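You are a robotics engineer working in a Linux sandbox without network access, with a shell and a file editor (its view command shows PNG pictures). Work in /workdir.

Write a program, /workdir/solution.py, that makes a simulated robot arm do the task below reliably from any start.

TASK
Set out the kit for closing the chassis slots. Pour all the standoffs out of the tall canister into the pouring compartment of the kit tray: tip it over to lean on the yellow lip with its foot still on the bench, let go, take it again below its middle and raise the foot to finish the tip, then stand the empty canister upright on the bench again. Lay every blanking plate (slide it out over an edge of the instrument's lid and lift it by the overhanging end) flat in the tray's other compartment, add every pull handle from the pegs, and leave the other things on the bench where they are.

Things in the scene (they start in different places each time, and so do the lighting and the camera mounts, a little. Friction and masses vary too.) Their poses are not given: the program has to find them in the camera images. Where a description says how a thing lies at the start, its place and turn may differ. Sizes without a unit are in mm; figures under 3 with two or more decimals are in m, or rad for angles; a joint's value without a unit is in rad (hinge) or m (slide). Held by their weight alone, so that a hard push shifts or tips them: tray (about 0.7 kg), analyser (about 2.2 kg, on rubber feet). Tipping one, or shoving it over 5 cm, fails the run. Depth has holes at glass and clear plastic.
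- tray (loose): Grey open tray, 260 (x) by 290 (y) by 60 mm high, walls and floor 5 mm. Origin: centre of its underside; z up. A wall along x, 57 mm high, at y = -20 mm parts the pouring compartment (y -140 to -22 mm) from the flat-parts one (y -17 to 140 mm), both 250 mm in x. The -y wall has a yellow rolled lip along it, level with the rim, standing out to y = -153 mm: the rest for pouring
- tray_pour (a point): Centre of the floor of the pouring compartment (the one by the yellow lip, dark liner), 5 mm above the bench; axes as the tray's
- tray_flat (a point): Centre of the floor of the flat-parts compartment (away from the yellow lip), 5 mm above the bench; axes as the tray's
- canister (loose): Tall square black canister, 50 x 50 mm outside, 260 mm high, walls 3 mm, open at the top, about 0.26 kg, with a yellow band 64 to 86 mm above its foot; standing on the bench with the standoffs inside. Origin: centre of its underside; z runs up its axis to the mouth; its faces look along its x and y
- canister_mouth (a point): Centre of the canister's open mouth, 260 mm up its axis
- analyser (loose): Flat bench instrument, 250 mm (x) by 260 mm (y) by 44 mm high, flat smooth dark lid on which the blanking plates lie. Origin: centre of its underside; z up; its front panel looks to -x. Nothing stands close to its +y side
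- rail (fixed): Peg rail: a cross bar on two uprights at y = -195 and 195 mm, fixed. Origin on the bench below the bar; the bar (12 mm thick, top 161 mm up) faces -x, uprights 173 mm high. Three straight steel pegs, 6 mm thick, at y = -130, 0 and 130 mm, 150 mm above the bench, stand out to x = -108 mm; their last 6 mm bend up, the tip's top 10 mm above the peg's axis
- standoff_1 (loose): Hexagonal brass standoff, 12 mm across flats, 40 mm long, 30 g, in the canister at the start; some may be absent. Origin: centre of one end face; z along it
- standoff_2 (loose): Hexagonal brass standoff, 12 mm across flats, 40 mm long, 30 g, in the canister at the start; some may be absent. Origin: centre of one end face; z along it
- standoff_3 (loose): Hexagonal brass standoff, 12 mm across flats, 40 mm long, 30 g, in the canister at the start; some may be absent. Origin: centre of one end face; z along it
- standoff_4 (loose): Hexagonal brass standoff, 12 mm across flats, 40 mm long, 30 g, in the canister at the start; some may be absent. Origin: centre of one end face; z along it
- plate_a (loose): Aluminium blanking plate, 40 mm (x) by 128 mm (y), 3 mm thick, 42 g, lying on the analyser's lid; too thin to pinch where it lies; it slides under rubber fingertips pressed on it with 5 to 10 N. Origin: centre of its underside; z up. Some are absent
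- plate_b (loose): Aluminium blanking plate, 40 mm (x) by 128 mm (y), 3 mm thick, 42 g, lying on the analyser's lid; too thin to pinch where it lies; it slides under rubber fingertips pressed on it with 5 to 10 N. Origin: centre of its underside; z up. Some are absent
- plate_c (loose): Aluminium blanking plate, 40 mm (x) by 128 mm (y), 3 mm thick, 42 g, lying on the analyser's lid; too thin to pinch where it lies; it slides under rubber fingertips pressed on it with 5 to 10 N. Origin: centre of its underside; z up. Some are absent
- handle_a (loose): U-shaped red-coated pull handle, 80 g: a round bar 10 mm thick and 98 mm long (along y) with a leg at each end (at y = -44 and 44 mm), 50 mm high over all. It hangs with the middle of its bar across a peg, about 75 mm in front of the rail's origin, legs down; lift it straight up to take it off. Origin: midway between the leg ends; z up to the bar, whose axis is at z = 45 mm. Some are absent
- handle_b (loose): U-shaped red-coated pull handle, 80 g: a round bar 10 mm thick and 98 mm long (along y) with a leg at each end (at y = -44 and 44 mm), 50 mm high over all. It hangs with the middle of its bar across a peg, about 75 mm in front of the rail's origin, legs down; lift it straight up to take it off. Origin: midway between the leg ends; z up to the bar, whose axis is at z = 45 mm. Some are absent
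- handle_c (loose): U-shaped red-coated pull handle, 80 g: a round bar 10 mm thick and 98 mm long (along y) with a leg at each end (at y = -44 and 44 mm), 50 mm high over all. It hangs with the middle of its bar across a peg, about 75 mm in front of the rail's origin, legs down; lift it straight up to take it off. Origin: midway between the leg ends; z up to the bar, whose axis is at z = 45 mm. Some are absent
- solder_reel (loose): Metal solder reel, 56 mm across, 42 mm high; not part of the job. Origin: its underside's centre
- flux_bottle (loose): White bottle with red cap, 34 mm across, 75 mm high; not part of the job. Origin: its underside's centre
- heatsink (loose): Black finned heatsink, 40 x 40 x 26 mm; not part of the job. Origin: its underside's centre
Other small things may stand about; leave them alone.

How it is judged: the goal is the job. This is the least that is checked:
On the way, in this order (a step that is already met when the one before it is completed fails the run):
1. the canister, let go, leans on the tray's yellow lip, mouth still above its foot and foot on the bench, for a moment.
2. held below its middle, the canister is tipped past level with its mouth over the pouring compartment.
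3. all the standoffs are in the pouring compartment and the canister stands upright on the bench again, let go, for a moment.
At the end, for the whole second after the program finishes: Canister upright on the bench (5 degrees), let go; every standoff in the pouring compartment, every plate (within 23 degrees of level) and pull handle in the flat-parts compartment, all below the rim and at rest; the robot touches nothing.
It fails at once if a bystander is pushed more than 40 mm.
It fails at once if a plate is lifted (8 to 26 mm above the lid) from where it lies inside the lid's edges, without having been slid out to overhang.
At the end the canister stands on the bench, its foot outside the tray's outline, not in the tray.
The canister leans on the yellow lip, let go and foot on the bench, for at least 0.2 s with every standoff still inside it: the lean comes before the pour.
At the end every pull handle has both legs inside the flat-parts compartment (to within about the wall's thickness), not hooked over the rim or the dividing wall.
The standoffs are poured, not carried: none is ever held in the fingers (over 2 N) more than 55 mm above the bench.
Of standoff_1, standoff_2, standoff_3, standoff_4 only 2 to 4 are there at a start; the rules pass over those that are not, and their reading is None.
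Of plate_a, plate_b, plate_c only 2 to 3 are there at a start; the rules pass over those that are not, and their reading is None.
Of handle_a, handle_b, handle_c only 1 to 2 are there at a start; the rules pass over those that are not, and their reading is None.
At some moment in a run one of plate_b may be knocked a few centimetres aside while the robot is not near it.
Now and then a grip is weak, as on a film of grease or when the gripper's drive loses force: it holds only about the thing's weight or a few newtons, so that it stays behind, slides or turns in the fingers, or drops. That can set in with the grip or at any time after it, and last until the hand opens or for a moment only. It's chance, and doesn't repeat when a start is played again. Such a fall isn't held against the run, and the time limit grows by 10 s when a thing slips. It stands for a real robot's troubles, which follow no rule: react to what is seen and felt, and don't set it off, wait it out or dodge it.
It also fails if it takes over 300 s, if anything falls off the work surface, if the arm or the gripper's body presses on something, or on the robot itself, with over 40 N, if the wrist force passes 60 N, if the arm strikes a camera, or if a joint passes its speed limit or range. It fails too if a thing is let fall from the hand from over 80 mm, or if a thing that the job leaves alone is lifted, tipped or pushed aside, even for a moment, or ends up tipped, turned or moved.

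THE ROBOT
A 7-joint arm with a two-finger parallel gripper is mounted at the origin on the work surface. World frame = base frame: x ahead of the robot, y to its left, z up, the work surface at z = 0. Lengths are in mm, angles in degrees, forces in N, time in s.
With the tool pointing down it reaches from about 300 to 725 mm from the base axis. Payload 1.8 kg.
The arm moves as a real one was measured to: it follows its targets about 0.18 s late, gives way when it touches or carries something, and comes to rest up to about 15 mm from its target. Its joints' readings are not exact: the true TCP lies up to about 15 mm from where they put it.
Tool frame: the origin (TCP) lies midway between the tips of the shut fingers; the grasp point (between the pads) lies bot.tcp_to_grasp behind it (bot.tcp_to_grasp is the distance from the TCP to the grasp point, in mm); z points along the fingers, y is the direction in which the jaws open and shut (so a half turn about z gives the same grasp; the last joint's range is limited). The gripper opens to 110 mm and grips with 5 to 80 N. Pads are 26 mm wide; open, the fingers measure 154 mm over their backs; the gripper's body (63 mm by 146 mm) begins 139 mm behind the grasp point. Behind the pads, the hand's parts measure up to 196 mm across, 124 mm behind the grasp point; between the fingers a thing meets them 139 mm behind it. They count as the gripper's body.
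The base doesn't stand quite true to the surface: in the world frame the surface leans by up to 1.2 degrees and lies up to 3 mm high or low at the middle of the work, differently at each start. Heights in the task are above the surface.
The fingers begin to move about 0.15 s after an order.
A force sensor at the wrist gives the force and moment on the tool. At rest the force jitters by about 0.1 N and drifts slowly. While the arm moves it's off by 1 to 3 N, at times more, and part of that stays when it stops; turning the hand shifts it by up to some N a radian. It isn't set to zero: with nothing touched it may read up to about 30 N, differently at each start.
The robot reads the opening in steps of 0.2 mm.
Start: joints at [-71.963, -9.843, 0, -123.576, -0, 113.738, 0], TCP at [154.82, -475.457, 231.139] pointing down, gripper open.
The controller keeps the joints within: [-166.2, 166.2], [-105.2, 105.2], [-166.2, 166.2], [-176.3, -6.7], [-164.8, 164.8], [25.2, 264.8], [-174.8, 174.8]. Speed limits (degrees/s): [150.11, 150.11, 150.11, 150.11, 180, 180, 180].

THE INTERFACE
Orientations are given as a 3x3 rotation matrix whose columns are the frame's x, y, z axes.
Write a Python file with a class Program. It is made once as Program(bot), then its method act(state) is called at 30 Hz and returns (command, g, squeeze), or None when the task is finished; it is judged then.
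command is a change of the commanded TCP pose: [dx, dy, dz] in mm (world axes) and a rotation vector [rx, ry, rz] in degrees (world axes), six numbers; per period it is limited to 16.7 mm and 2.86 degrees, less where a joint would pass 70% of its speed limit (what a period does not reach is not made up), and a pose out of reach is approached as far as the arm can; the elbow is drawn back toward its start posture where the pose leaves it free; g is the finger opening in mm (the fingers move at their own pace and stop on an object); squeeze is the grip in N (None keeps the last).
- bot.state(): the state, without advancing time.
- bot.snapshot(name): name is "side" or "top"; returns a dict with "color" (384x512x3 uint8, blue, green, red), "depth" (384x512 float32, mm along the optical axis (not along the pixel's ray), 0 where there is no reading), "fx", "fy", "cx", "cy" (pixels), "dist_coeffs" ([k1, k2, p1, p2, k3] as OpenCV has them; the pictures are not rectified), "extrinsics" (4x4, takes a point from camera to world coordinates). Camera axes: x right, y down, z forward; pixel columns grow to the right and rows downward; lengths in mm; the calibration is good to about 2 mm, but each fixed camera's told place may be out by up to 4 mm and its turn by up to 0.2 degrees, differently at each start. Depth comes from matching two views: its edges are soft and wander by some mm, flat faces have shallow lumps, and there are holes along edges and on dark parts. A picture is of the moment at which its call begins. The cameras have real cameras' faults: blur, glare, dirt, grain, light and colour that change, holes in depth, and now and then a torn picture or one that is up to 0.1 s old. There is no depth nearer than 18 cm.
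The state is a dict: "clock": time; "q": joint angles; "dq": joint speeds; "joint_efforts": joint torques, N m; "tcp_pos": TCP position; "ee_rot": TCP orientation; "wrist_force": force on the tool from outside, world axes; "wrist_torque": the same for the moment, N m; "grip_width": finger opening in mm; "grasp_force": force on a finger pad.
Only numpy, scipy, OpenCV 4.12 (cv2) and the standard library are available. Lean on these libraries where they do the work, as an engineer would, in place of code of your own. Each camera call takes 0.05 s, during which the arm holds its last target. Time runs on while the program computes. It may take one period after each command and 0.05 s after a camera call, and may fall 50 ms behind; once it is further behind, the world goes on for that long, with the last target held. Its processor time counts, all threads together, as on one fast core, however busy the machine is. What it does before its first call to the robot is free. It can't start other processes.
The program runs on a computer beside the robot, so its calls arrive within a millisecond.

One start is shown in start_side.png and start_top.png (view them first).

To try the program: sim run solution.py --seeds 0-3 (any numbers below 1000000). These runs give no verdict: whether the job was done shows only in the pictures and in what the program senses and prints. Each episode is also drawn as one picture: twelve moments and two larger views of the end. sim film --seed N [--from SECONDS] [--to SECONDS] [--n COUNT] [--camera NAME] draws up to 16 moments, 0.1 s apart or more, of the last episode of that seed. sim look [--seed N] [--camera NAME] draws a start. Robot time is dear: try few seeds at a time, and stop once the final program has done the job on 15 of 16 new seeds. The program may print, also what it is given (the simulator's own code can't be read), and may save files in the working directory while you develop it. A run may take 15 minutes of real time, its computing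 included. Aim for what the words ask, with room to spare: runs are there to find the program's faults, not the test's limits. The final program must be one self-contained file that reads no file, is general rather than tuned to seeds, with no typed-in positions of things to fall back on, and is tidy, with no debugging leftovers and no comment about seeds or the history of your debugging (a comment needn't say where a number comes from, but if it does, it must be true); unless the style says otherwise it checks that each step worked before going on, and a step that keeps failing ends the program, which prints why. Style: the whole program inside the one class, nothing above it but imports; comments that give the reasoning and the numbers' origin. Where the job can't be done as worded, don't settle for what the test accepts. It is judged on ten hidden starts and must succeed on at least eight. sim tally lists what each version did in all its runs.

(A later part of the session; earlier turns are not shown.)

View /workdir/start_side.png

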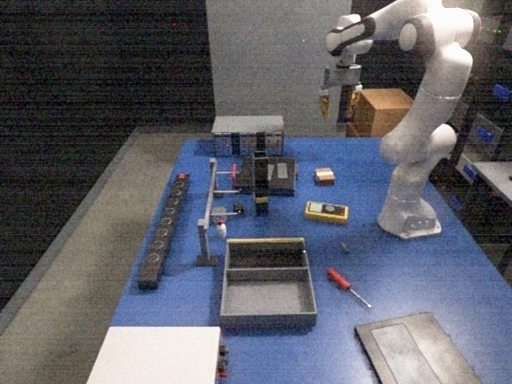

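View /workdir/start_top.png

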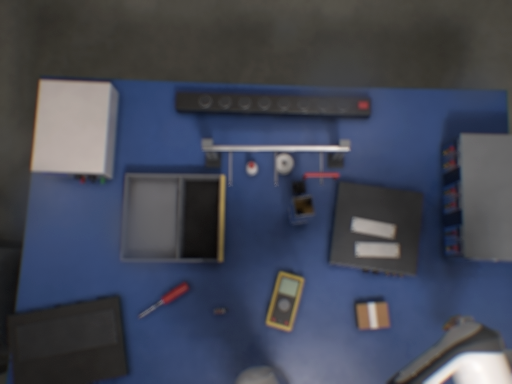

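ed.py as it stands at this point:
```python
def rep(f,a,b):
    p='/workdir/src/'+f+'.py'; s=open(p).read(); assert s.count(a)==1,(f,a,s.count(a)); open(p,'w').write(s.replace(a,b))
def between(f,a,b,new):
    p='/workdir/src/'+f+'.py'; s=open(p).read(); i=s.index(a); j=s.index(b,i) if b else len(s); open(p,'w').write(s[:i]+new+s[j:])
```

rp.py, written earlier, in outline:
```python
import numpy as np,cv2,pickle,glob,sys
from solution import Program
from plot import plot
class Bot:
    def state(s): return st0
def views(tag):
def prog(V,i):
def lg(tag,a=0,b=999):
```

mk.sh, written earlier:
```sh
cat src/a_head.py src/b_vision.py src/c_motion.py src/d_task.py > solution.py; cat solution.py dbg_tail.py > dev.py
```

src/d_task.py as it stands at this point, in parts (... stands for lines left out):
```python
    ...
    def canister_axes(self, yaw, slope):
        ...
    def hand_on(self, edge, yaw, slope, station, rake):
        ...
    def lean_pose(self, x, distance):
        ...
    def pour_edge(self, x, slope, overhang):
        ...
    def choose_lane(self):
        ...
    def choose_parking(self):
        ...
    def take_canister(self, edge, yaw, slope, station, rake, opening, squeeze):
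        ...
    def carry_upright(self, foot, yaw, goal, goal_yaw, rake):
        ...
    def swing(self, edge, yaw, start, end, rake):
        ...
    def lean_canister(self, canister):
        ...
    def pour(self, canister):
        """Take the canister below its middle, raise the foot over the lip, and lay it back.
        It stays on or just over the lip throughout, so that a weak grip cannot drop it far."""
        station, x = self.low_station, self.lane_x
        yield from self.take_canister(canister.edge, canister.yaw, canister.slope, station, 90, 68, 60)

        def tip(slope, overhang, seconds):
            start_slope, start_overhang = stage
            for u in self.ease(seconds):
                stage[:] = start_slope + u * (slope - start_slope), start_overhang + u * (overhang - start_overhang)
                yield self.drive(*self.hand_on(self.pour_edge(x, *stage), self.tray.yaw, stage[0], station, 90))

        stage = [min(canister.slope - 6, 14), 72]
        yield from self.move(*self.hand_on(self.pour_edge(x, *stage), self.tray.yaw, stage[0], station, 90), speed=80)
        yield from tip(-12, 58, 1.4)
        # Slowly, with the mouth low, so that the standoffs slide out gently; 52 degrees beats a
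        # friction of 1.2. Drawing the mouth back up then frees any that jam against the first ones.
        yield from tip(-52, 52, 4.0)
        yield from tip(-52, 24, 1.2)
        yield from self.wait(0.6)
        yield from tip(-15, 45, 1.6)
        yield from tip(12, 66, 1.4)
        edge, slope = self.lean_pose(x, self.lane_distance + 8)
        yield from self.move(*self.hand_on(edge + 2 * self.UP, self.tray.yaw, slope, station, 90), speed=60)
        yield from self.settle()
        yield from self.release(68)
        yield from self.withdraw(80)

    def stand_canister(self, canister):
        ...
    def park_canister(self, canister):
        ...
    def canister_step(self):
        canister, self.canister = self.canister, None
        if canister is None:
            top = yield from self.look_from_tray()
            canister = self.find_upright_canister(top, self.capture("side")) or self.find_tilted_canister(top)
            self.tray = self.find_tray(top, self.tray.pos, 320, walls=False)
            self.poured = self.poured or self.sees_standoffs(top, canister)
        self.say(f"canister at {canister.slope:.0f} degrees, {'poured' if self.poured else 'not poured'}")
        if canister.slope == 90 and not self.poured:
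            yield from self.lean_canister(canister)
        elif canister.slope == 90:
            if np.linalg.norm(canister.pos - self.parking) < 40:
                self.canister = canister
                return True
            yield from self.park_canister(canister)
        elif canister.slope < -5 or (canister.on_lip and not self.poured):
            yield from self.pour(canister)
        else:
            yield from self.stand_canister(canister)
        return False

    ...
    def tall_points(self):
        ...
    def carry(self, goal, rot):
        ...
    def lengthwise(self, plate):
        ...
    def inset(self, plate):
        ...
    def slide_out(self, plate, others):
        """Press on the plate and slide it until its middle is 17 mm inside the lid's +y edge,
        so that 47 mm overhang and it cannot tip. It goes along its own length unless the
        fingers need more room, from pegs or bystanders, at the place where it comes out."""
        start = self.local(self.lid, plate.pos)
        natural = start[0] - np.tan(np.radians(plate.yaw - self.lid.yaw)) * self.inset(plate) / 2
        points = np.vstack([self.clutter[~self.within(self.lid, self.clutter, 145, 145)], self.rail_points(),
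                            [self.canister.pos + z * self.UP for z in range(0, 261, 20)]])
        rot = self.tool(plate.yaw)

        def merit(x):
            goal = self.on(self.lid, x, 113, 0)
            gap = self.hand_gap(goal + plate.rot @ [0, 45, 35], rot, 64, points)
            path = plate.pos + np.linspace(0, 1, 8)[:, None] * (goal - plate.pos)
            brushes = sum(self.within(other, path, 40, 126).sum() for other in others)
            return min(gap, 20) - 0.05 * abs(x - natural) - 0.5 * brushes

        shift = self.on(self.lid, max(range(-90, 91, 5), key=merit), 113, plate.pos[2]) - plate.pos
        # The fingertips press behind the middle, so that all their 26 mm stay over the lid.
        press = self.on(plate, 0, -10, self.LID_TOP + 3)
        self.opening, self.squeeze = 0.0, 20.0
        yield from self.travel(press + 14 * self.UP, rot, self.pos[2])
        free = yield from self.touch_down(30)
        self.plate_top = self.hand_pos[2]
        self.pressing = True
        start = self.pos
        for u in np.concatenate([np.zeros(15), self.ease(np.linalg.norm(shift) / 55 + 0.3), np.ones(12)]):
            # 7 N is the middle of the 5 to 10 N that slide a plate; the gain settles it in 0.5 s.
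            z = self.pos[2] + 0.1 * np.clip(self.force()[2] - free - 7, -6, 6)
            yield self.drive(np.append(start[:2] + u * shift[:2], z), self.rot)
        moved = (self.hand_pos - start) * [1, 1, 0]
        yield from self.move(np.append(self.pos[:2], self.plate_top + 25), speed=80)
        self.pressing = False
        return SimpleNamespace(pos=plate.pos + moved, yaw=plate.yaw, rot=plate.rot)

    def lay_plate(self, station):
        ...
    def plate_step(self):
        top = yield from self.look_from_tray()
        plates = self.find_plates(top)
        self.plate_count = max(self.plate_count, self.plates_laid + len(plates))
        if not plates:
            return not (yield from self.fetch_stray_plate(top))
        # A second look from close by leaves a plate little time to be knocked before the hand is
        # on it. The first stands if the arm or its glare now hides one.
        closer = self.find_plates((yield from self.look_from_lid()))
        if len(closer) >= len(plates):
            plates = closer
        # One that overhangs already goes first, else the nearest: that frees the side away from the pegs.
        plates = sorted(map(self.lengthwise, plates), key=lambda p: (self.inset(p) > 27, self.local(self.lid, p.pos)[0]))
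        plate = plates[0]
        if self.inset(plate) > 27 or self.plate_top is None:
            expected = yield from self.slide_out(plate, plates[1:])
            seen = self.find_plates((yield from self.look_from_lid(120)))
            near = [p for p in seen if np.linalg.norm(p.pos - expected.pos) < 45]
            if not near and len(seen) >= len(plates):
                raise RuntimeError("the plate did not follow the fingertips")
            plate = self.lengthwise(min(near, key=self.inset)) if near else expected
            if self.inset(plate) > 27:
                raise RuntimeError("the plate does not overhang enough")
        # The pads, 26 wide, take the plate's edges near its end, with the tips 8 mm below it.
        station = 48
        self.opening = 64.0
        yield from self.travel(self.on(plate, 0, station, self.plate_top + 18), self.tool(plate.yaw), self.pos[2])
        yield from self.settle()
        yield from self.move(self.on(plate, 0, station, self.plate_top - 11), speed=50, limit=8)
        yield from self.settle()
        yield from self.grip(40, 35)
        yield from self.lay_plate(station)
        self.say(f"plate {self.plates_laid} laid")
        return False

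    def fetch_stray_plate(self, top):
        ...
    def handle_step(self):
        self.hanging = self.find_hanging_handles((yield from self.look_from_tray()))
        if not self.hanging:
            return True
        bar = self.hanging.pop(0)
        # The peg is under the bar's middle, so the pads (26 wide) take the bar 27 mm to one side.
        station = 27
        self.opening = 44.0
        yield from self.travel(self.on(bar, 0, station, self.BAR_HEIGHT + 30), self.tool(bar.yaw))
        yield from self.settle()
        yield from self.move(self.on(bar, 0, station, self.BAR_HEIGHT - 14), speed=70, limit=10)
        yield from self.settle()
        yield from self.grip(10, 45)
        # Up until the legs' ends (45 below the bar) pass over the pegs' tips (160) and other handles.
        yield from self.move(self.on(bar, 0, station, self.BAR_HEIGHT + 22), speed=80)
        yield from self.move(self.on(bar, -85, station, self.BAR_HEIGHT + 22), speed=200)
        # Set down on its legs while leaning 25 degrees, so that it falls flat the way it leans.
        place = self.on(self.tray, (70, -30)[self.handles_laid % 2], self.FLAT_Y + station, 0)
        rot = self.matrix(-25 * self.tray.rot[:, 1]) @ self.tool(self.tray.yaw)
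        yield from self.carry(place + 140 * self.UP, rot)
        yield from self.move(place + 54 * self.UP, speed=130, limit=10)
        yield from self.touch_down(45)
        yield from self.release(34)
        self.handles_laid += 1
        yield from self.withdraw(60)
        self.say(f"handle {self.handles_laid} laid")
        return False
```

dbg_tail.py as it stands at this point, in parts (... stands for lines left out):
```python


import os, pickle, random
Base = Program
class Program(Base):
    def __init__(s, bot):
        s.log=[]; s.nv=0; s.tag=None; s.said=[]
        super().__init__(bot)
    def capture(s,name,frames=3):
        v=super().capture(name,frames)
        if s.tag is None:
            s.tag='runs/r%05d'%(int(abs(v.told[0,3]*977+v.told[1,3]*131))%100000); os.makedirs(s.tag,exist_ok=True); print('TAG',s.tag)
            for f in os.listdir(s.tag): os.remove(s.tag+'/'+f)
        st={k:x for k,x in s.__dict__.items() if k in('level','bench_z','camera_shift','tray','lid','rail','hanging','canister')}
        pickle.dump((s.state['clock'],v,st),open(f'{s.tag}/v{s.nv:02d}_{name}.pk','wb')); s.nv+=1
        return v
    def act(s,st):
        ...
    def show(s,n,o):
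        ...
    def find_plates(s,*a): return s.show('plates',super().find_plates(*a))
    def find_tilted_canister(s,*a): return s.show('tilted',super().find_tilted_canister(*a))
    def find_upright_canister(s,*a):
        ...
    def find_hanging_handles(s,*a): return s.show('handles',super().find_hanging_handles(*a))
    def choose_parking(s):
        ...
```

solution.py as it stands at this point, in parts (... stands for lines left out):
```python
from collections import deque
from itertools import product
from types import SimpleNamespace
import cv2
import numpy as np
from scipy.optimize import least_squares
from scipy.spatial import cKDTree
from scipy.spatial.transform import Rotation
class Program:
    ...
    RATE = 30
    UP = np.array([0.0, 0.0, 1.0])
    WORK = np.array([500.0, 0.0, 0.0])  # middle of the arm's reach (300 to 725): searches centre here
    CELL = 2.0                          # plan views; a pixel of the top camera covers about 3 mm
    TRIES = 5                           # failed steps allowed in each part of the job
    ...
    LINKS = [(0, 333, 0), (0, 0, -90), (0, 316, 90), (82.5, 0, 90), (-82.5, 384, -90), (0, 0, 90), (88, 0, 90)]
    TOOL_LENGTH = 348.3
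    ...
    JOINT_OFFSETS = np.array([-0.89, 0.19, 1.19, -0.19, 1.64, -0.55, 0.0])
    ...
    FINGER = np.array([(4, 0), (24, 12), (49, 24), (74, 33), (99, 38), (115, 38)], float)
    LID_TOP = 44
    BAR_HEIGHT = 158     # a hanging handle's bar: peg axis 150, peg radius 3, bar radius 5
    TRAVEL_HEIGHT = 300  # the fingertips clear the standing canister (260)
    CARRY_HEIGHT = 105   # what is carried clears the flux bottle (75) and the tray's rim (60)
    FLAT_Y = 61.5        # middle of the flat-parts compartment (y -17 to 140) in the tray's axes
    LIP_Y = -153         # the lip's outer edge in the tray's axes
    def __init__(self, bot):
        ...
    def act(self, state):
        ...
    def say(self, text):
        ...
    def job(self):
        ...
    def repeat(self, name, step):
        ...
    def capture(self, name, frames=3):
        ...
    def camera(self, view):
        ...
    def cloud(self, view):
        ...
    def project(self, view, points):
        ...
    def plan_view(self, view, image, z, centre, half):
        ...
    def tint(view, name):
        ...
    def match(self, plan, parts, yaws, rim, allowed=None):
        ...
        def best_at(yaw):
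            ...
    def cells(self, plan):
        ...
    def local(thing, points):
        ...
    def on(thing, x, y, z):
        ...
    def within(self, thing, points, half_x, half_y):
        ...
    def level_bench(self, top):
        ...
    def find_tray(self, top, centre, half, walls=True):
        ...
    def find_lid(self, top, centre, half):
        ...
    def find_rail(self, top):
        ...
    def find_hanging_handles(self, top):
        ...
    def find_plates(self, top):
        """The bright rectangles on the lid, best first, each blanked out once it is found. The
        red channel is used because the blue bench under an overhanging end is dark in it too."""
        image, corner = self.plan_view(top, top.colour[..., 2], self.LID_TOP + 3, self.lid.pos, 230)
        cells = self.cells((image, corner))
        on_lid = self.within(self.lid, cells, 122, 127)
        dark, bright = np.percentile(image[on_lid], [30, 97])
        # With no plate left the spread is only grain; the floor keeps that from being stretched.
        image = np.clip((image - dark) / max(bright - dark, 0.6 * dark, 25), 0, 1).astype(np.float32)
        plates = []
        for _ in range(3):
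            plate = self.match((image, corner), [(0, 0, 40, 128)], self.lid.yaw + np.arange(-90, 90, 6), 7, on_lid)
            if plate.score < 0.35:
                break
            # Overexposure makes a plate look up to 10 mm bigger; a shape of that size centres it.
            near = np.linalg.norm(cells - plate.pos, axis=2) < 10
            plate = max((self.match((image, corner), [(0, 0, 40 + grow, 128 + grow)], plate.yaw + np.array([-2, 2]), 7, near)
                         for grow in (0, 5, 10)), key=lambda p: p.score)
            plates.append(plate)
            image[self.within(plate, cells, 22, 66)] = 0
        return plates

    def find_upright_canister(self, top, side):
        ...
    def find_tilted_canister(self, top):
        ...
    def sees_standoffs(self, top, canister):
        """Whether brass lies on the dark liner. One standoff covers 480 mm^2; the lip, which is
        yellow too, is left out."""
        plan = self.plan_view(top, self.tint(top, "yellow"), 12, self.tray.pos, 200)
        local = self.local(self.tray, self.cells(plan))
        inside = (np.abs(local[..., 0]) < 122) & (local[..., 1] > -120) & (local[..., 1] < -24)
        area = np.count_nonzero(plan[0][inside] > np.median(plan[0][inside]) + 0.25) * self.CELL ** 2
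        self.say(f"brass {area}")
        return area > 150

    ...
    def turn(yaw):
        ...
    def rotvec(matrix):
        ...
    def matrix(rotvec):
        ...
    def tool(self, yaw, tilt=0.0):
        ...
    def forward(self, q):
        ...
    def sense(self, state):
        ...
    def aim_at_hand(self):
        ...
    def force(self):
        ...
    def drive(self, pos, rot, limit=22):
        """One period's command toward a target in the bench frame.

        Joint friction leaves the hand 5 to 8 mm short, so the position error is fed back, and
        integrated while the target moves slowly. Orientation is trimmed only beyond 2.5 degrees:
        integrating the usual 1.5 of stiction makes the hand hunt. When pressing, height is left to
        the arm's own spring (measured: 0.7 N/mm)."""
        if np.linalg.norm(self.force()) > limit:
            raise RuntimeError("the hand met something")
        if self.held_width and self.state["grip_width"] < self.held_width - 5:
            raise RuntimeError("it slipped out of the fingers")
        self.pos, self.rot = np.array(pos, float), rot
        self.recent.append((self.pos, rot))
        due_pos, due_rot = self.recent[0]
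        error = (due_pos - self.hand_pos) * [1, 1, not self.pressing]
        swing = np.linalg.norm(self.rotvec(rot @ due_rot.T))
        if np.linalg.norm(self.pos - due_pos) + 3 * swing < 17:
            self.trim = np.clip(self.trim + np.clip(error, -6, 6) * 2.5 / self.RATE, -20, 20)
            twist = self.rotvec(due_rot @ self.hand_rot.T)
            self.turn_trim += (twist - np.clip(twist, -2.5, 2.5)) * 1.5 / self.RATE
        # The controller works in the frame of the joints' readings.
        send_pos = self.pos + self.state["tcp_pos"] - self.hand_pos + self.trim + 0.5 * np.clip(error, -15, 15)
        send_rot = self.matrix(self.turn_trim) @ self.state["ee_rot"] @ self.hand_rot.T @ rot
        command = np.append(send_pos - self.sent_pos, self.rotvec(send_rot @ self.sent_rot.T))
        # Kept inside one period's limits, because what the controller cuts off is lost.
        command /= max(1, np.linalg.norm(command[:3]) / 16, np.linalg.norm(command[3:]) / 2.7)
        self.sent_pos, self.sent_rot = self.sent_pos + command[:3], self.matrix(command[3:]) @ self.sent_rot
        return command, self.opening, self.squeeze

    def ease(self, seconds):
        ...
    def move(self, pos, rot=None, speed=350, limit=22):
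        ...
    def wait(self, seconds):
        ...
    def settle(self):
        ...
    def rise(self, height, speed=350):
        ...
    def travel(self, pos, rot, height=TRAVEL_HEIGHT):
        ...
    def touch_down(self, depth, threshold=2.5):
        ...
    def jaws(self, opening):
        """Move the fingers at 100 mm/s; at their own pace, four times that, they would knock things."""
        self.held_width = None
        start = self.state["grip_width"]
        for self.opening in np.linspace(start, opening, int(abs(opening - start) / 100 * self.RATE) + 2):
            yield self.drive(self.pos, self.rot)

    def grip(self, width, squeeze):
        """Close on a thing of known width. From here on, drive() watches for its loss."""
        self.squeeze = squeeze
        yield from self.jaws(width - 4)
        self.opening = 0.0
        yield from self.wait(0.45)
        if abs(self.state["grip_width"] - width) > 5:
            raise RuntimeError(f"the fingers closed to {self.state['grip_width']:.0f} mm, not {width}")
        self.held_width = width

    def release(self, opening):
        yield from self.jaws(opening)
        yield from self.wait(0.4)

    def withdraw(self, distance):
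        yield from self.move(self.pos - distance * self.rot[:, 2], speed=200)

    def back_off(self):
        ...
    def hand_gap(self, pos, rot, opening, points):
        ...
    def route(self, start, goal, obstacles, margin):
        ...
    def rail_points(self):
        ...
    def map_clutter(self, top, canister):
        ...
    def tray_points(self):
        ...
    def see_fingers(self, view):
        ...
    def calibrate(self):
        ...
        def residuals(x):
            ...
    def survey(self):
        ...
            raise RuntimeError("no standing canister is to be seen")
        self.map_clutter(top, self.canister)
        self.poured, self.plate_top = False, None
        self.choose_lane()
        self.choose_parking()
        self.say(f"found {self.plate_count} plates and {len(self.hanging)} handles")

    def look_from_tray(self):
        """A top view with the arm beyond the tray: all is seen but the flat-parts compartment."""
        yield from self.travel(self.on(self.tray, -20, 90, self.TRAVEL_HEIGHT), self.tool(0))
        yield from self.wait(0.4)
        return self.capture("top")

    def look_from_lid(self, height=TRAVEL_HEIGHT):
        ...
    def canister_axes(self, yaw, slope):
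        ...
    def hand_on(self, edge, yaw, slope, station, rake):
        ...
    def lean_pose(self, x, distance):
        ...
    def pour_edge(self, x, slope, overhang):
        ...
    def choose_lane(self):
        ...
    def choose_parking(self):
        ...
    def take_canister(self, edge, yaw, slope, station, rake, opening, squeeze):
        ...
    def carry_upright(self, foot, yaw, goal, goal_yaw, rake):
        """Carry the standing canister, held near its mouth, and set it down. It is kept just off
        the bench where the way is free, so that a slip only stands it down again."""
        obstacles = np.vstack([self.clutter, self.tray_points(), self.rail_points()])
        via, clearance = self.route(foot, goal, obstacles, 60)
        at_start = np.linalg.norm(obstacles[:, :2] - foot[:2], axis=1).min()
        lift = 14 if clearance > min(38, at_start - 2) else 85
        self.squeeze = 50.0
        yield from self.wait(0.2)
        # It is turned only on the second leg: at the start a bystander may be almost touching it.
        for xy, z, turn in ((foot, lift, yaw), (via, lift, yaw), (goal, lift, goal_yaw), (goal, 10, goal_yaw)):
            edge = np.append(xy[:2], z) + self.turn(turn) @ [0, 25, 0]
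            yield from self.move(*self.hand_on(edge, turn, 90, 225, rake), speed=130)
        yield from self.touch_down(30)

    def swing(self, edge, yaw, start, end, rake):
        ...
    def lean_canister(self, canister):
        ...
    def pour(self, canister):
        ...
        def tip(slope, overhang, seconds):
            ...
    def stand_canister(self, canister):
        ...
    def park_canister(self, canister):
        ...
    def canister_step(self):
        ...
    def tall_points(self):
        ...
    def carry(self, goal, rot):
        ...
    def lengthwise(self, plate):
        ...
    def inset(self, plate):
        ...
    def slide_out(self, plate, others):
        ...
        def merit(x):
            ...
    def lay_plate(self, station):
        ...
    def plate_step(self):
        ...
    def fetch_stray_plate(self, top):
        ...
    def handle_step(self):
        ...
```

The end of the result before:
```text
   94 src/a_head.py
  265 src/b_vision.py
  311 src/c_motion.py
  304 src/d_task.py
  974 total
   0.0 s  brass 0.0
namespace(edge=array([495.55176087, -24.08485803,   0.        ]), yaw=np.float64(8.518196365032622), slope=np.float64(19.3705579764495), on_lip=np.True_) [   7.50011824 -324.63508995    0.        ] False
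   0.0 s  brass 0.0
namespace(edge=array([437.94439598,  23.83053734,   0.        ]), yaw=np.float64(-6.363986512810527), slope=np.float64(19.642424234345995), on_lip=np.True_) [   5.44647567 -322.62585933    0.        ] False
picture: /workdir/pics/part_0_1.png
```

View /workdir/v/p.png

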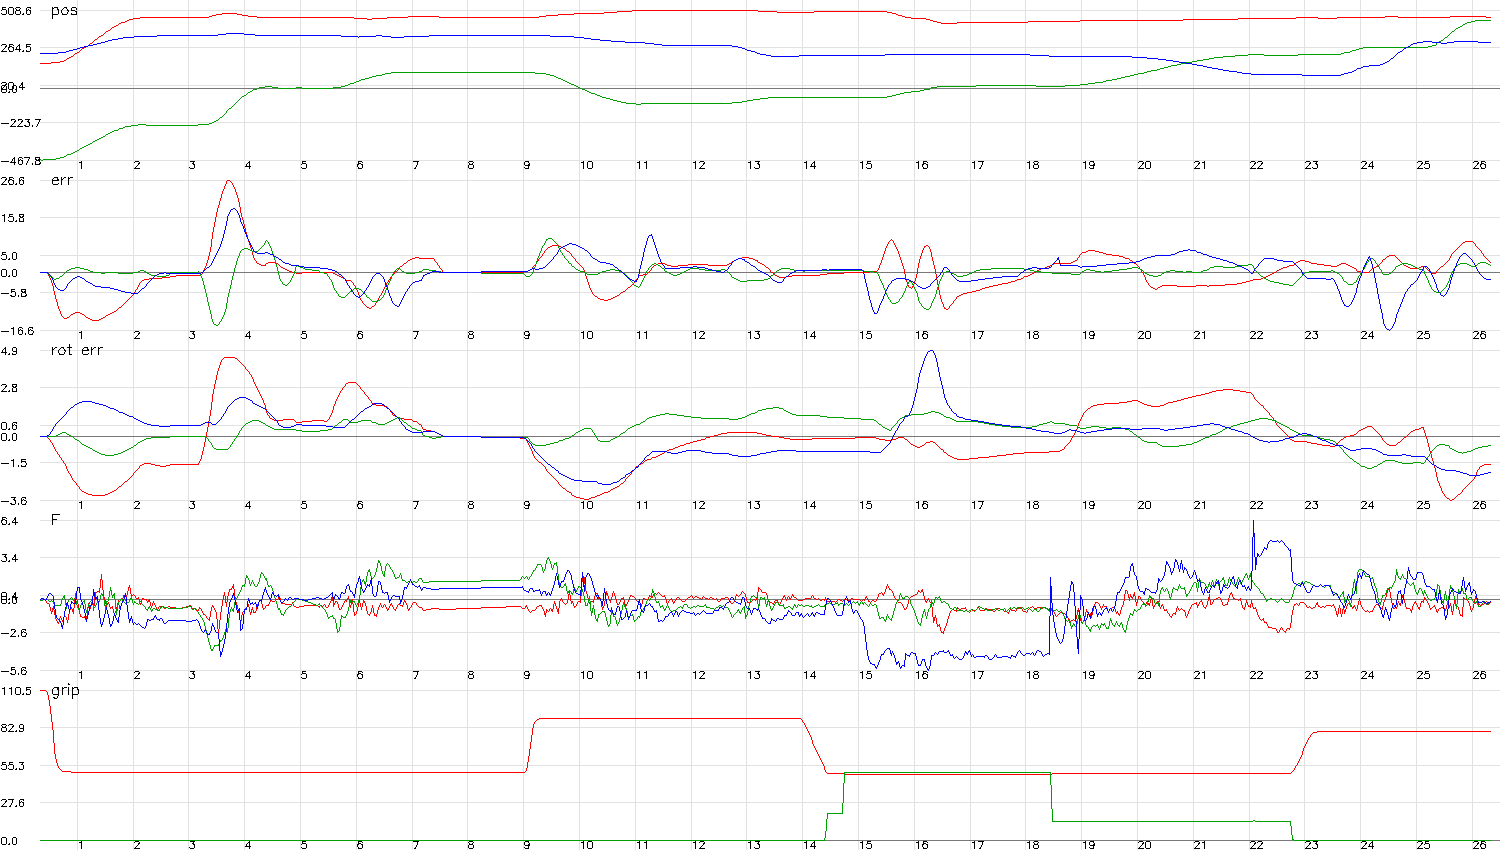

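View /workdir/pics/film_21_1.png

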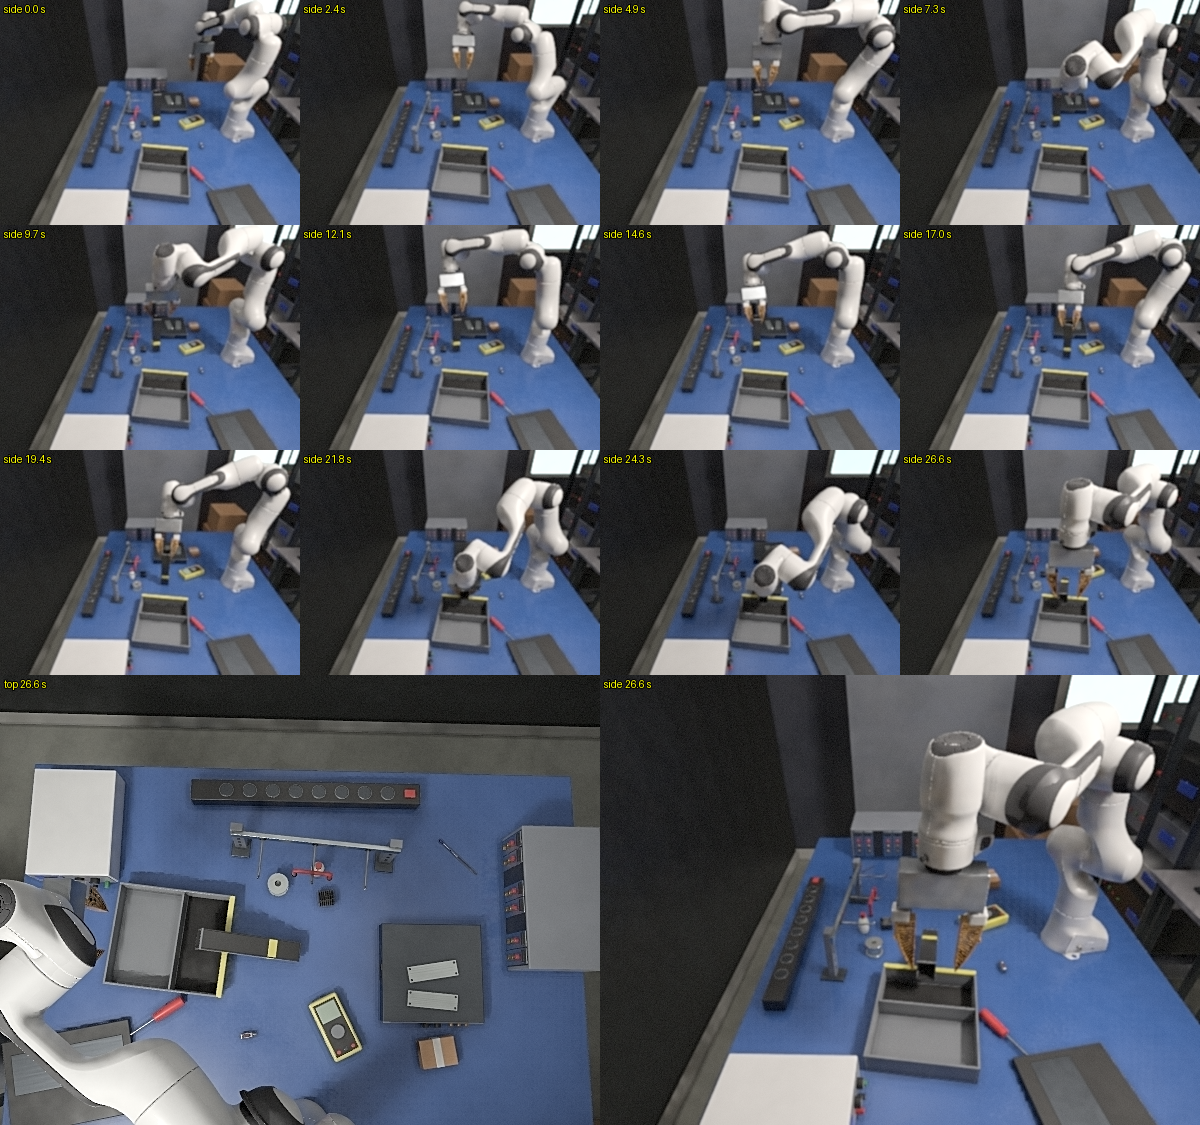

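```bash
cd /workdir; python3 - <<'E'
from ed import *
rep('d_task','''90, 225, rake), speed=130)
''','''90, 225, rake), speed=110)
            yield from self.wait(0.25)
''')
E
sh mk.sh; time sim run dev.py --seeds 0-1
```

```text
seed 0: ran (154.28 s, 4.83 s of it while the program computed)
  peaks (forces smoothed over 0.04 s; joint_speed as a share of its limit): {'wrist_N': 8.54, 'joint_speed': 0.47}
  printed:
    TAG runs/r41672
       7.6 s  hand-eye fit from 4 views; top camera moved [-1.  -1.8  1.1]
       7.6 s      handles (pos=[642.1 -21.1 158. ] yaw=-0.0 score=0.69) (pos=[ 628.6 -151.   158. ] yaw=-2.4 score=0.68)
       7.6 s      plates (pos=[ 460. -304.   47.] yaw=11.6 score=0.75) (pos=[ 396. -330.   47.] yaw=12.4 score=0.74)
       7.6 s      upright (pos=[488.2 -24.4   0. ] yaw=-7.2 slope=90.0)
       7.6 s  pouring at 0 mm along the lip with 35 mm of room
       7.6 s      tray [447. 297.   0.] 7 lid [ 460. -310.   44.] 6 park [370.  60.   0.] lane (0, 165, 75)
       7.6 s  found 2 plates and 2 handles
       7.6 s  canister at 90 degrees, not poured
      25.2 s      tilted (edge=[496.3 -23.9   0. ] yaw=9.3 slope=19.4 on_lip=1.0)
      25.2 s  brass 0.0
      25.2 s  canister at 19 degrees, not poured
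      47.0 s      tilted (edge=[491.8 -25.9   0. ] yaw=8.9 slope=19.3 on_lip=1.0)
      47.0 s  brass 2560.0
      47.0 s  canister at 19 degrees, poured
      65.0 s      upright (pos=[369.1  57.6   0. ] yaw=9.6 slope=90.0)
      65.0 s  canister at 90 degrees, poured
      66.1 s      plates (pos=[ 396. -330.   47.] yaw=12.4 score=0.72) (pos=[ 478. -358.   47.] yaw=12.4 score=0.7)
      70.3 s      plates (pos=[ 396. -324.   47.] yaw=14.8 score=0.6) (pos=[ 478. -360.   47.] yaw=12.0 score=0.64) (pos=[ 422. -446.   47.] yaw=54.8 score=0.48)
      80.9 s      plates (pos=[ 374. -208.   47.] yaw=14.8 score=0.74) (pos=[ 478. -354.   47.] yaw=14.4 score=0.55) (pos=[ 542. -432.   47.] yaw=55.2 score=0.4)
      87.1 s  plates: the fingers closed to 29 mm, not 40; trying again
      92.3 s      plates (pos=[ 374. -208.   47.] yaw=14.8 score=0.71) (pos=[ 478. -358.   47.] yaw=12.4 score=0.67)
      96.5 s      plates (pos=[ 374. -208.   47.] yaw=14.8 score=0.73) (pos=[ 478. -360.   47.] yaw=12.0 score=0.63) (pos=[ 420. -446.   47.] yaw=55.6 score=0.47)
     103.3 s  plates: the fingers closed to 29 mm, not 40; trying again
     108.6 s      plates (pos=[ 374. -208.   47.] yaw=15.2 score=0.71) (pos=[ 478. -358.   47.] yaw=12.4 score=0.67)
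     112.9 s      plates (pos=[ 374. -208.   47.] yaw=15.2 score=0.73) (pos=[ 478. -360.   47.] yaw=12.0 score=0.63) (pos=[ 420. -446.   47.] yaw=55.6 score=0.47)
     119.6 s  plates: the fingers closed to 29 mm, not 40; trying again
     124.9 s      plates (pos=[ 374. -208.   47.] yaw=16.0 score=0.71) (pos=[ 478. -358.   47.] yaw=12.4 score=0.67)
     129.3 s      plates (pos=[ 374. -208.   47.] yaw=16.0 score=0.72) (pos=[ 478. -360.   47.] yaw=12.0 score=0.63) (pos=[ 420. -446.   47.] yaw=55.6 score=0.47)
     136.2 s  plates: the fingers closed to 29 mm, not 40; trying again
     141.5 s      plates (pos=[ 374. -208.   47.] yaw=16.4 score=0.71) (pos=[ 478. -358.   47.] yaw=12.4 score=0.67)
     145.8 s      plates (pos=[ 374. -208.   47.] yaw=16.4 score=0.72) (pos=[ 478. -360.   47.] yaw=12.0 score=0.63) (pos=[ 420. -446.   47.] yaw=55.6 score=0.47)
     153.0 s  giving up: plates: the fingers closed to 34 mm, not 40
seed 1: ran (82.51 s, 2.01 s of it while the program computed)
  peaks (forces smoothed over 0.04 s; joint_speed as a share of its limit): {'wrist_N': 12.02, 'joint_speed': 0.47}
  printed:
    TAG runs/r71732
       7.6 s  hand-eye fit from 4 views; top camera moved [ 0.3 -6.7  1.3]
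       7.6 s      handles (pos=[622.2 -14.1 158. ] yaw=-4.8 score=0.64)
       7.6 s      plates (pos=[ 394. -334.   47.] yaw=9.2 score=0.72) (pos=[ 320. -330.   47.] yaw=-4.4 score=0.61)
       7.6 s      upright (pos=[498.7 -69.6   0. ] yaw=13.7 slope=90.0)
       7.6 s  pouring at 0 mm along the lip with 61 mm of room
       7.6 s      tray [468. 345.   0.] -6 lid [ 390. -330.   44.] 1 park [310.  60.   0.] lane (0, 165, 75)
       7.6 s  found 2 plates and 1 handles
       7.6 s  canister at 90 degrees, not poured
      26.4 s      tilted (edge=[437.8  23.8   0. ] yaw=-6.4 slope=19.6 on_lip=1.0)
      26.4 s  brass 0.0
      26.4 s  canister at 20 degrees, not poured
      49.8 s      tilted (edge=[431.3  24.2   0. ] yaw=-8.4 slope=19.4 on_lip=1.0)
      49.8 s  brass 1152.0
      49.8 s  canister at 19 degrees, poured
      69.5 s  canister: the canister is not to be seen; trying again
      72.4 s  canister: the canister is not to be seen; trying again
      75.2 s  canister: the canister is not to be seen; trying again
      78.0 s  canister: the canister is not to be seen; trying again
      80.8 s  giving up: canister: the canister is not to be seen
seed 0 drawn, picture: /workdir/pics/film_23_0.png
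seed 1 drawn, picture: /workdir/pics/film_23_1.png
2 run

real	9m58.435s
user	0m0.042s
sys	0m0.009s
```

```bash
cd /workdir; python3 -c "
from rp import *
sheet('r41672',[8,10,12,14,15,16,17,18]); lg('r41672',25,92); import shutil; shutil.copy('v/f.png','v/f0.png'); sheet('r71732',[8,10,12,13])"; uptime
```

View /workdir/v/f0.png

View /workdir/v/f.png

View /workdir/v/p.png

```text
 08:29:51 up  1:02,  0 users,  load average: 1.08, 1.32, 1.21
```

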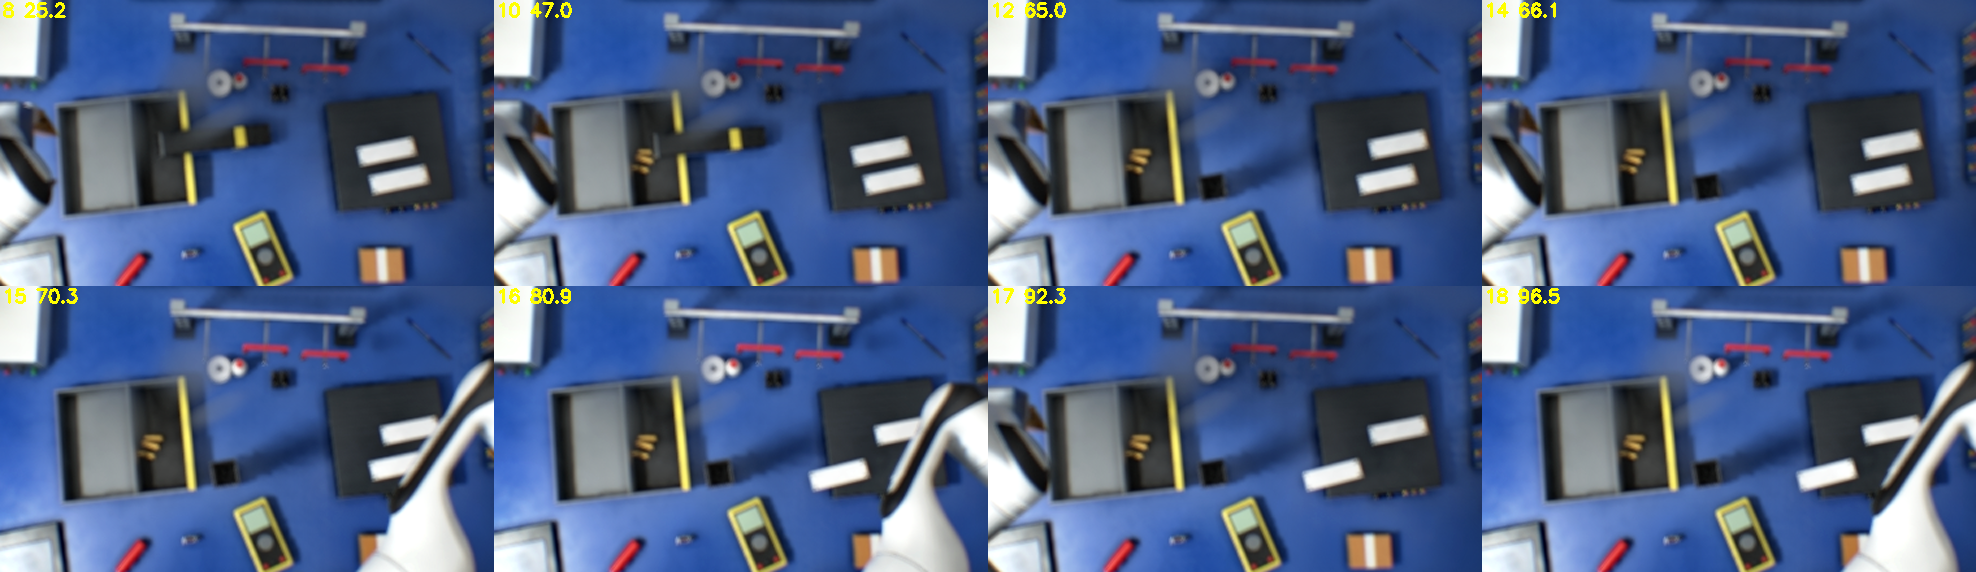

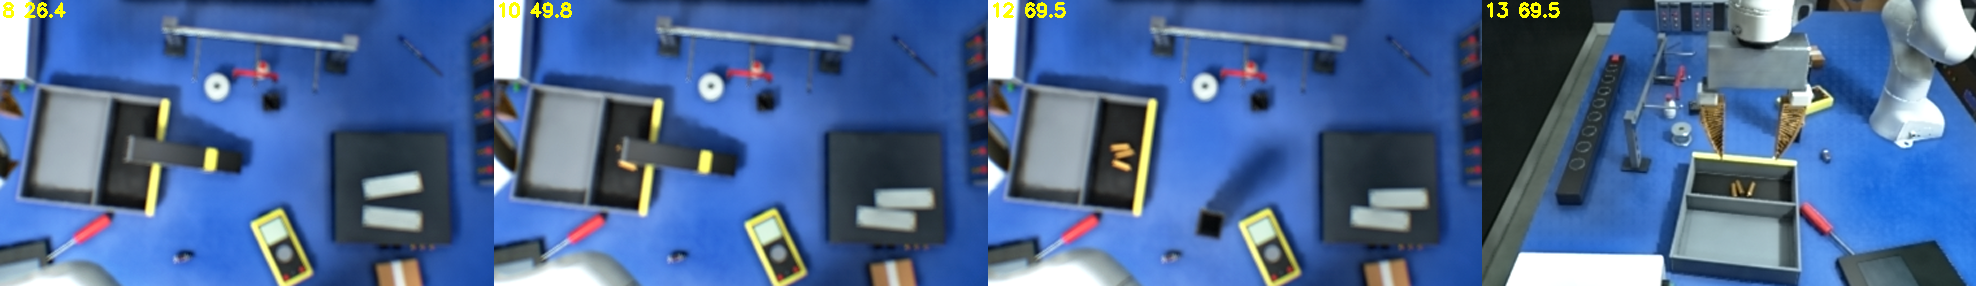

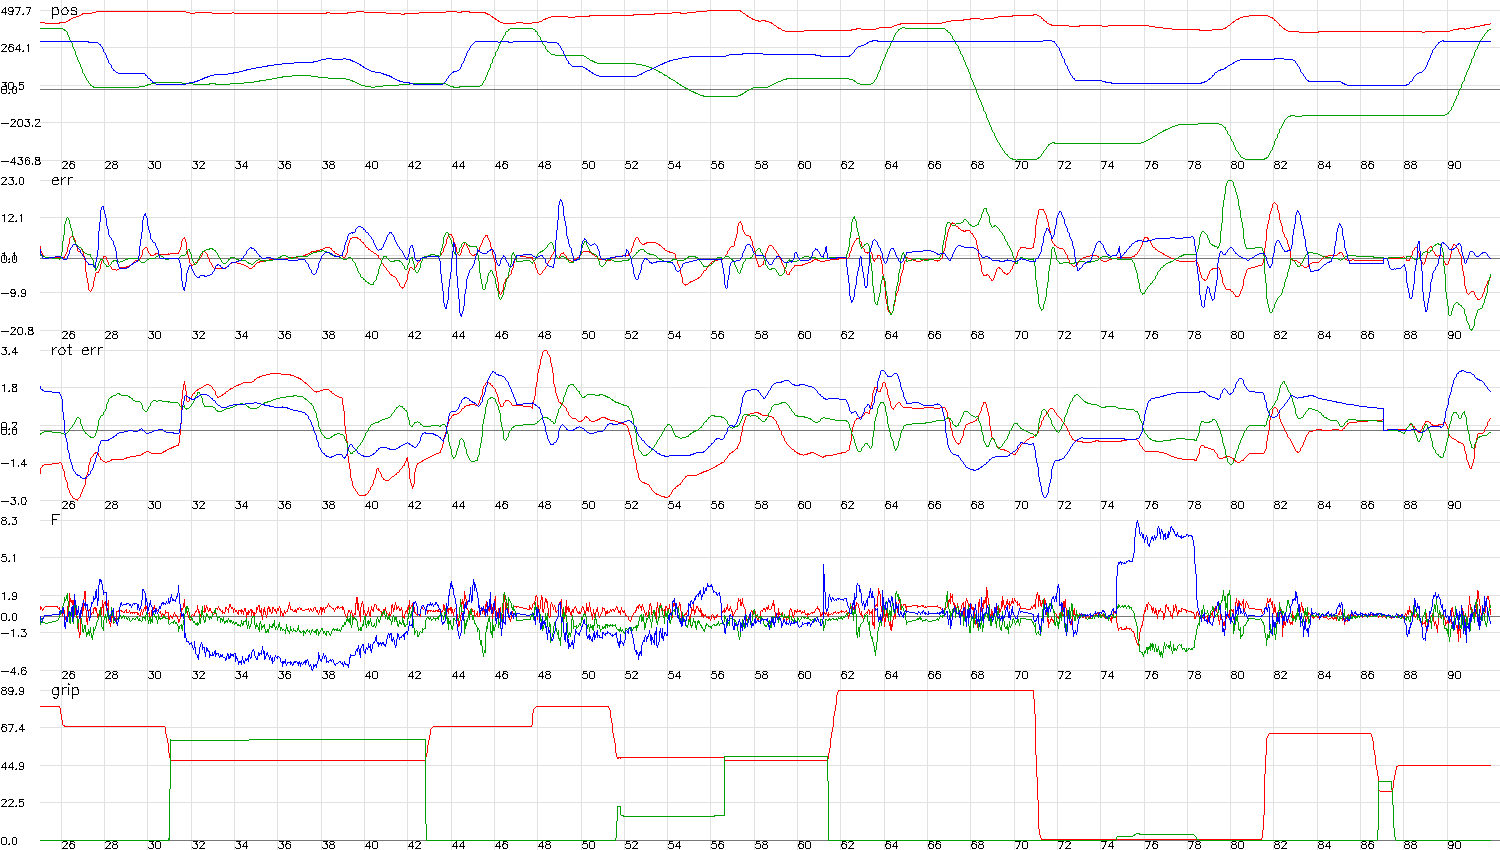

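```bash
cd /workdir; python3 - <<'E'
from ed import *
between('c_motion',"    def look_from_tray",None,'''    def look(self):
        """A top view with the arm beside the tray, where it hides nothing from either camera."""
        pos = self.on(self.tray, -230, 90, self.TRAVEL_HEIGHT)
        if np.linalg.norm(self.pos - pos) > 1:
            yield from self.travel(pos, self.tool(15))
            yield from self.wait(0.3)
        return self.capture("top")

''')
between('c_motion',"    def grip(","    def release",'''    def grip(self, width, squeeze):
        """Close on a thing of known width. From here on, drive() watches for its loss. The pads
        are soft (a plate's edges sink 11 mm into them at 35 N), so half the width still counts."""
        self.squeeze = squeeze
        yield from self.jaws(width - 4)
        self.opening = 0.0
        yield from self.wait(0.45)
        if not 0.45 * width < self.state["grip_width"] < width + 5:
            raise RuntimeError(f"the fingers closed to {self.state['grip_width']:.0f} mm, not {width}")
        self.held_width = width

''')
rep('c_motion',"< self.held_width - 5:","< 0.35 * self.held_width:")
rep('b_vision','''        dark, bright = np.percentile(image[on_lid], [30, 97])
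''','''        arm = self.plan_view(top, self.cloud(top)[..., 2] > 90, self.LID_TOP + 3, self.lid.pos, 230)[0] > 0
        arm = cv2.dilate(arm.astype(np.uint8), np.ones((13, 13))) > 0
        dark, bright = np.percentile(image[on_lid & ~arm], [30, 97])
        image[arm] = dark
''')
between('d_task',"        top = yield from self.look_from_tray()\n        plates","        # One that overhangs",'''        top = yield from self.look()
        plates = self.find_plates(top)
        self.plate_count = max(self.plate_count, self.plates_laid + len(plates))
        if not plates:
            return not (yield from self.fetch_stray_plate(top))
''')
between('d_task',"            seen = self.find_plates((yield","            if self.inset(plate) > 27:\n                raise",'''            yield from self.travel(self.on(self.lid, -20, -110, 150), self.tool(0), 110)
            yield from self.wait(0.3)
            top = self.capture("top")
            near = [p for p in self.find_plates(top) if np.linalg.norm(p.pos - expected.pos) < 35]
            # The arm's glare can wash the plate out; then it is taken to have followed the fingertips.
            plate = self.lengthwise(min(near, key=self.inset)) if near else expected
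''')
rep('d_task',"self.grip(40, 35)","self.grip(40, 18)")
rep('d_task',"self.grip(10, 45)","self.grip(10, 18)")
rep('d_task',"yield from self.travel(press + 14 * self.UP, rot, self.pos[2])","yield from self.travel(press + 14 * self.UP, rot)")
rep('d_task',"""            self.poured = self.poured or self.sees_standoffs(top, canister)
""","""            if canister.slope == 90 and self.poured:
                self.poured = self.sees_standoffs(top, canister)
""")
rep('d_task',"        yield from self.wait(0.6)\n","        yield from self.wait(0.6)\n        self.poured = True\n")
rep('b_vision','''        self.say(f"brass {area}")''','''        inner = self.plan_view(top, self.tint(top, "yellow"), 260, canister.pos, 14)[0]
        self.say(f"brass {area} inside {inner.mean():.2f} {inner.max():.2f}")''')
E
sed -i 's/look_from_tray/look/' src/d_task.py
python3 - <<'E'
s=open('/workdir/dbg_tail.py').read()
s=s.replace("import os, pickle, random","import os, pickle, random, time").replace("        v=super().capture(name,frames)\n","        t=time.time(); v=super().capture(name,frames); s.tc+=time.time()-t\n").replace("s.said=[]","s.tc=0; s.t0=time.time()")
s+='''    def say(s,t): super().say(t+('' if t[0]==' ' else f'   [wall {time.time()-s.t0:.0f}, cam {s.tc:.0f}]'))
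    def grip(s,w,q):
        yield from super().grip(w,q); s.say(f"    grip {s.state['grip_width']:.1f} force {s.state['grasp_force']:.0f} z {s.hand_pos[2]:.0f}")
    def touch_down(s,*a):
        r=yield from super().touch_down(*a); s.say(f"    touch z {s.hand_pos[2]:.1f}"); return r
'''
open('/workdir/dbg_tail.py','w').write(s)
E
sh mk.sh; time sim run dev.py --seeds 0-1
```

```text
seed 0: ran (170.45 s, 2.65 s of it while the program computed)
  peaks (forces smoothed over 0.04 s; joint_speed as a share of its limit): {'wrist_N': 7.89, 'joint_speed': 0.56}
  printed:
    TAG runs/r41672
       7.6 s  hand-eye fit from 4 views; top camera moved [-1.  -1.8  1.1]   [wall 22, cam 9]
       7.6 s      handles (pos=[642.1 -21.1 158. ] yaw=-0.0 score=0.69) (pos=[ 628.6 -151.   158. ] yaw=-2.4 score=0.68)
       7.6 s      plates (pos=[ 460. -304.   47.] yaw=11.6 score=0.75) (pos=[ 396. -330.   47.] yaw=12.4 score=0.74)
       7.6 s      upright (pos=[488.2 -24.4   0. ] yaw=-7.2 slope=90.0)
       7.6 s  pouring at 0 mm along the lip with 35 mm of room   [wall 25, cam 9]
       7.6 s      tray [447. 297.   0.] 7 lid [ 460. -310.   44.] 6 park [370.  60.   0.] lane (0, 165, 75)
       7.6 s  found 2 plates and 2 handles   [wall 25, cam 9]
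       7.6 s  canister at 90 degrees, not poured   [wall 25, cam 9]
      13.7 s      grip 49.3 force 20 z 207
      17.3 s      touch z 208.2
      25.4 s      tilted (edge=[496.2 -23.8   0. ] yaw=9.3 slope=19.4 on_lip=1.0)
      25.4 s  canister at 19 degrees, not poured   [wall 74, cam 14]
      31.6 s      grip 47.9 force 60 z 31
      47.5 s      tilted (edge=[490.  -28.4   0. ] yaw=8.5 slope=19.1 on_lip=1.0)
      47.5 s  canister at 19 degrees, poured   [wall 142, cam 20]
      54.7 s      grip 49.0 force 20 z 83
      64.2 s      touch z 202.8
      68.0 s      upright (pos=[366.9  60.7   0. ] yaw=8.6 slope=90.0)
      68.0 s  brass 3076.0 inside 0.01 0.09   [wall 205, cam 26]
      68.0 s  canister at 90 degrees, poured   [wall 205, cam 26]
      68.0 s      plates (pos=[ 478. -358.   47.] yaw=12.4 score=0.76) (pos=[ 398. -332.   47.] yaw=12.4 score=0.71)
      75.7 s      touch z 38.2
      81.7 s      plates (pos=[ 378. -202.   47.] yaw=14.0 score=0.74)
      88.1 s      grip 37.2 force 18 z 26
      96.2 s      touch z -4.8
      97.7 s  plate 1 laid   [wall 277, cam 31]
     100.4 s      plates (pos=[ 478. -358.   47.] yaw=12.4 score=0.75)
     107.8 s      touch z 38.0
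     114.4 s      plates (pos=[ 452. -194.   47.] yaw=12.4 score=0.72)
     120.4 s      grip 37.2 force 18 z 27
     128.3 s      touch z -5.0
     129.8 s  plate 2 laid   [wall 357, cam 36]
     132.4 s      plates 
     132.4 s      handles (pos=[642.1 -21.1 158. ] yaw=-2.4 score=0.68) (pos=[ 628.6 -151.   158. ] yaw=-2.4 score=0.69)
     140.0 s      grip 7.3 force 18 z 144
     146.3 s      touch z 33.6
     147.7 s  handle 1 laid   [wall 408, cam 41]
     150.3 s      handles (pos=[ 628.6 -151.   158. ] yaw=-2.4 score=0.7)
     157.5 s      grip 7.3 force 18 z 144
     165.1 s      touch z 34.1
     166.5 s  handle 2 laid   [wall 467, cam 44]
     168.9 s      handles 
     168.9 s  finished   [wall 476, cam 47]
seed 1: ran (183.57 s, 3.98 s of it while the program computed)
  peaks (forces smoothed over 0.04 s; joint_speed as a share of its limit): {'wrist_N': 18.11, 'joint_speed': 0.47}
  printed:
    TAG runs/r71732
       7.6 s  hand-eye fit from 4 views; top camera moved [ 0.3 -6.7  1.3]   [wall 20, cam 9]
       7.6 s      handles (pos=[622.2 -14.1 158. ] yaw=-4.8 score=0.64)
       7.6 s      plates (pos=[ 394. -334.   47.] yaw=9.2 score=0.72) (pos=[ 320. -330.   47.] yaw=-4.4 score=0.61)
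       7.6 s      upright (pos=[498.7 -69.6   0. ] yaw=13.7 slope=90.0)
       7.6 s  pouring at 0 mm along the lip with 61 mm of room   [wall 24, cam 9]
       7.6 s      tray [468. 345.   0.] -6 lid [ 390. -330.   44.] 1 park [310.  60.   0.] lane (0, 165, 75)
       7.6 s  found 2 plates and 1 handles   [wall 24, cam 9]
       7.6 s  canister at 90 degrees, not poured   [wall 24, cam 9]
      14.3 s      grip 49.3 force 20 z 209
      18.4 s      touch z 208.2
      26.5 s      tilted (edge=[438.3  30.7   0. ] yaw=-7.1 slope=20.2 on_lip=1.0)
      26.5 s  canister at 20 degrees, not poured   [wall 76, cam 15]
      33.6 s      grip 48.1 force 60 z 32
      50.3 s      tilted (edge=[431.   23.6   0. ] yaw=-7.8 slope=19.2 on_lip=1.0)
      50.3 s  canister at 19 degrees, poured   [wall 157, cam 20]
      56.3 s      grip 49.0 force 20 z 84
      65.5 s      touch z 216.9
      69.5 s      upright (pos=[308.   47.9   0. ] yaw=-9.8 slope=90.0)
      69.5 s  brass 2816.0 inside 0.00 0.05   [wall 218, cam 24]
      69.5 s  canister at 90 degrees, poured   [wall 218, cam 24]
      69.5 s      plates (pos=[ 366. -374.   47.] yaw=-0.8 score=0.57) (pos=[ 320. -332.   47.] yaw=-2.4 score=0.68)
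      77.0 s      touch z 49.8
      82.7 s      plates (pos=[ 322. -216.   47.] yaw=-2.0 score=0.7)
      88.4 s      grip 37.0 force 18 z 38
      96.2 s      touch z 3.1
      97.7 s  plate 1 laid   [wall 289, cam 29]
     100.4 s      plates (pos=[ 366. -372.   47.] yaw=-1.6 score=0.72)
     107.6 s      touch z 50.1
     114.1 s      plates (pos=[ 366. -218.   47.] yaw=-0.0 score=0.69)
     119.6 s      grip 37.0 force 18 z 38
     127.3 s      touch z 3.0
     128.8 s  plate 2 laid   [wall 363, cam 34]
     131.4 s      plates (pos=[ 326. -228.   47.] yaw=-90.0 score=0.45) (pos=[ 322. -268.   47.] yaw=-86.8 score=0.41)
     137.1 s  plates: the hand met something; trying again   [wall 383, cam 36]
     142.8 s      plates (pos=[ 322. -224.   47.] yaw=-91.6 score=0.4) (pos=[ 490. -270.   47.] yaw=-1.6 score=0.39)
     148.3 s  plates: the hand met something; trying again   [wall 415, cam 39]
     154.0 s      plates (pos=[ 486. -274.   47.] yaw=-0.0 score=0.41) (pos=[ 322. -224.   47.] yaw=-90.8 score=0.41)
     159.6 s  plates: the hand met something; trying again   [wall 445, cam 42]
     165.3 s      plates (pos=[ 488. -272.   47.] yaw=-0.8 score=0.41) (pos=[ 322. -224.   47.] yaw=-90.8 score=0.39)
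     170.9 s  plates: the hand met something; trying again   [wall 477, cam 45]
     176.6 s      plates (pos=[ 488. -272.   47.] yaw=-0.8 score=0.41) (pos=[ 322. -224.   47.] yaw=-90.8 score=0.4)
     182.1 s  giving up: plates: the hand met something   [wall 507, cam 48]
seed 0 drawn, picture: /workdir/pics/film_25_0.png
seed 1 drawn, picture: /workdir/pics/film_25_1.png
2 run

real	8m36.628s
user	0m0.045s
sys	0m0.008s
```

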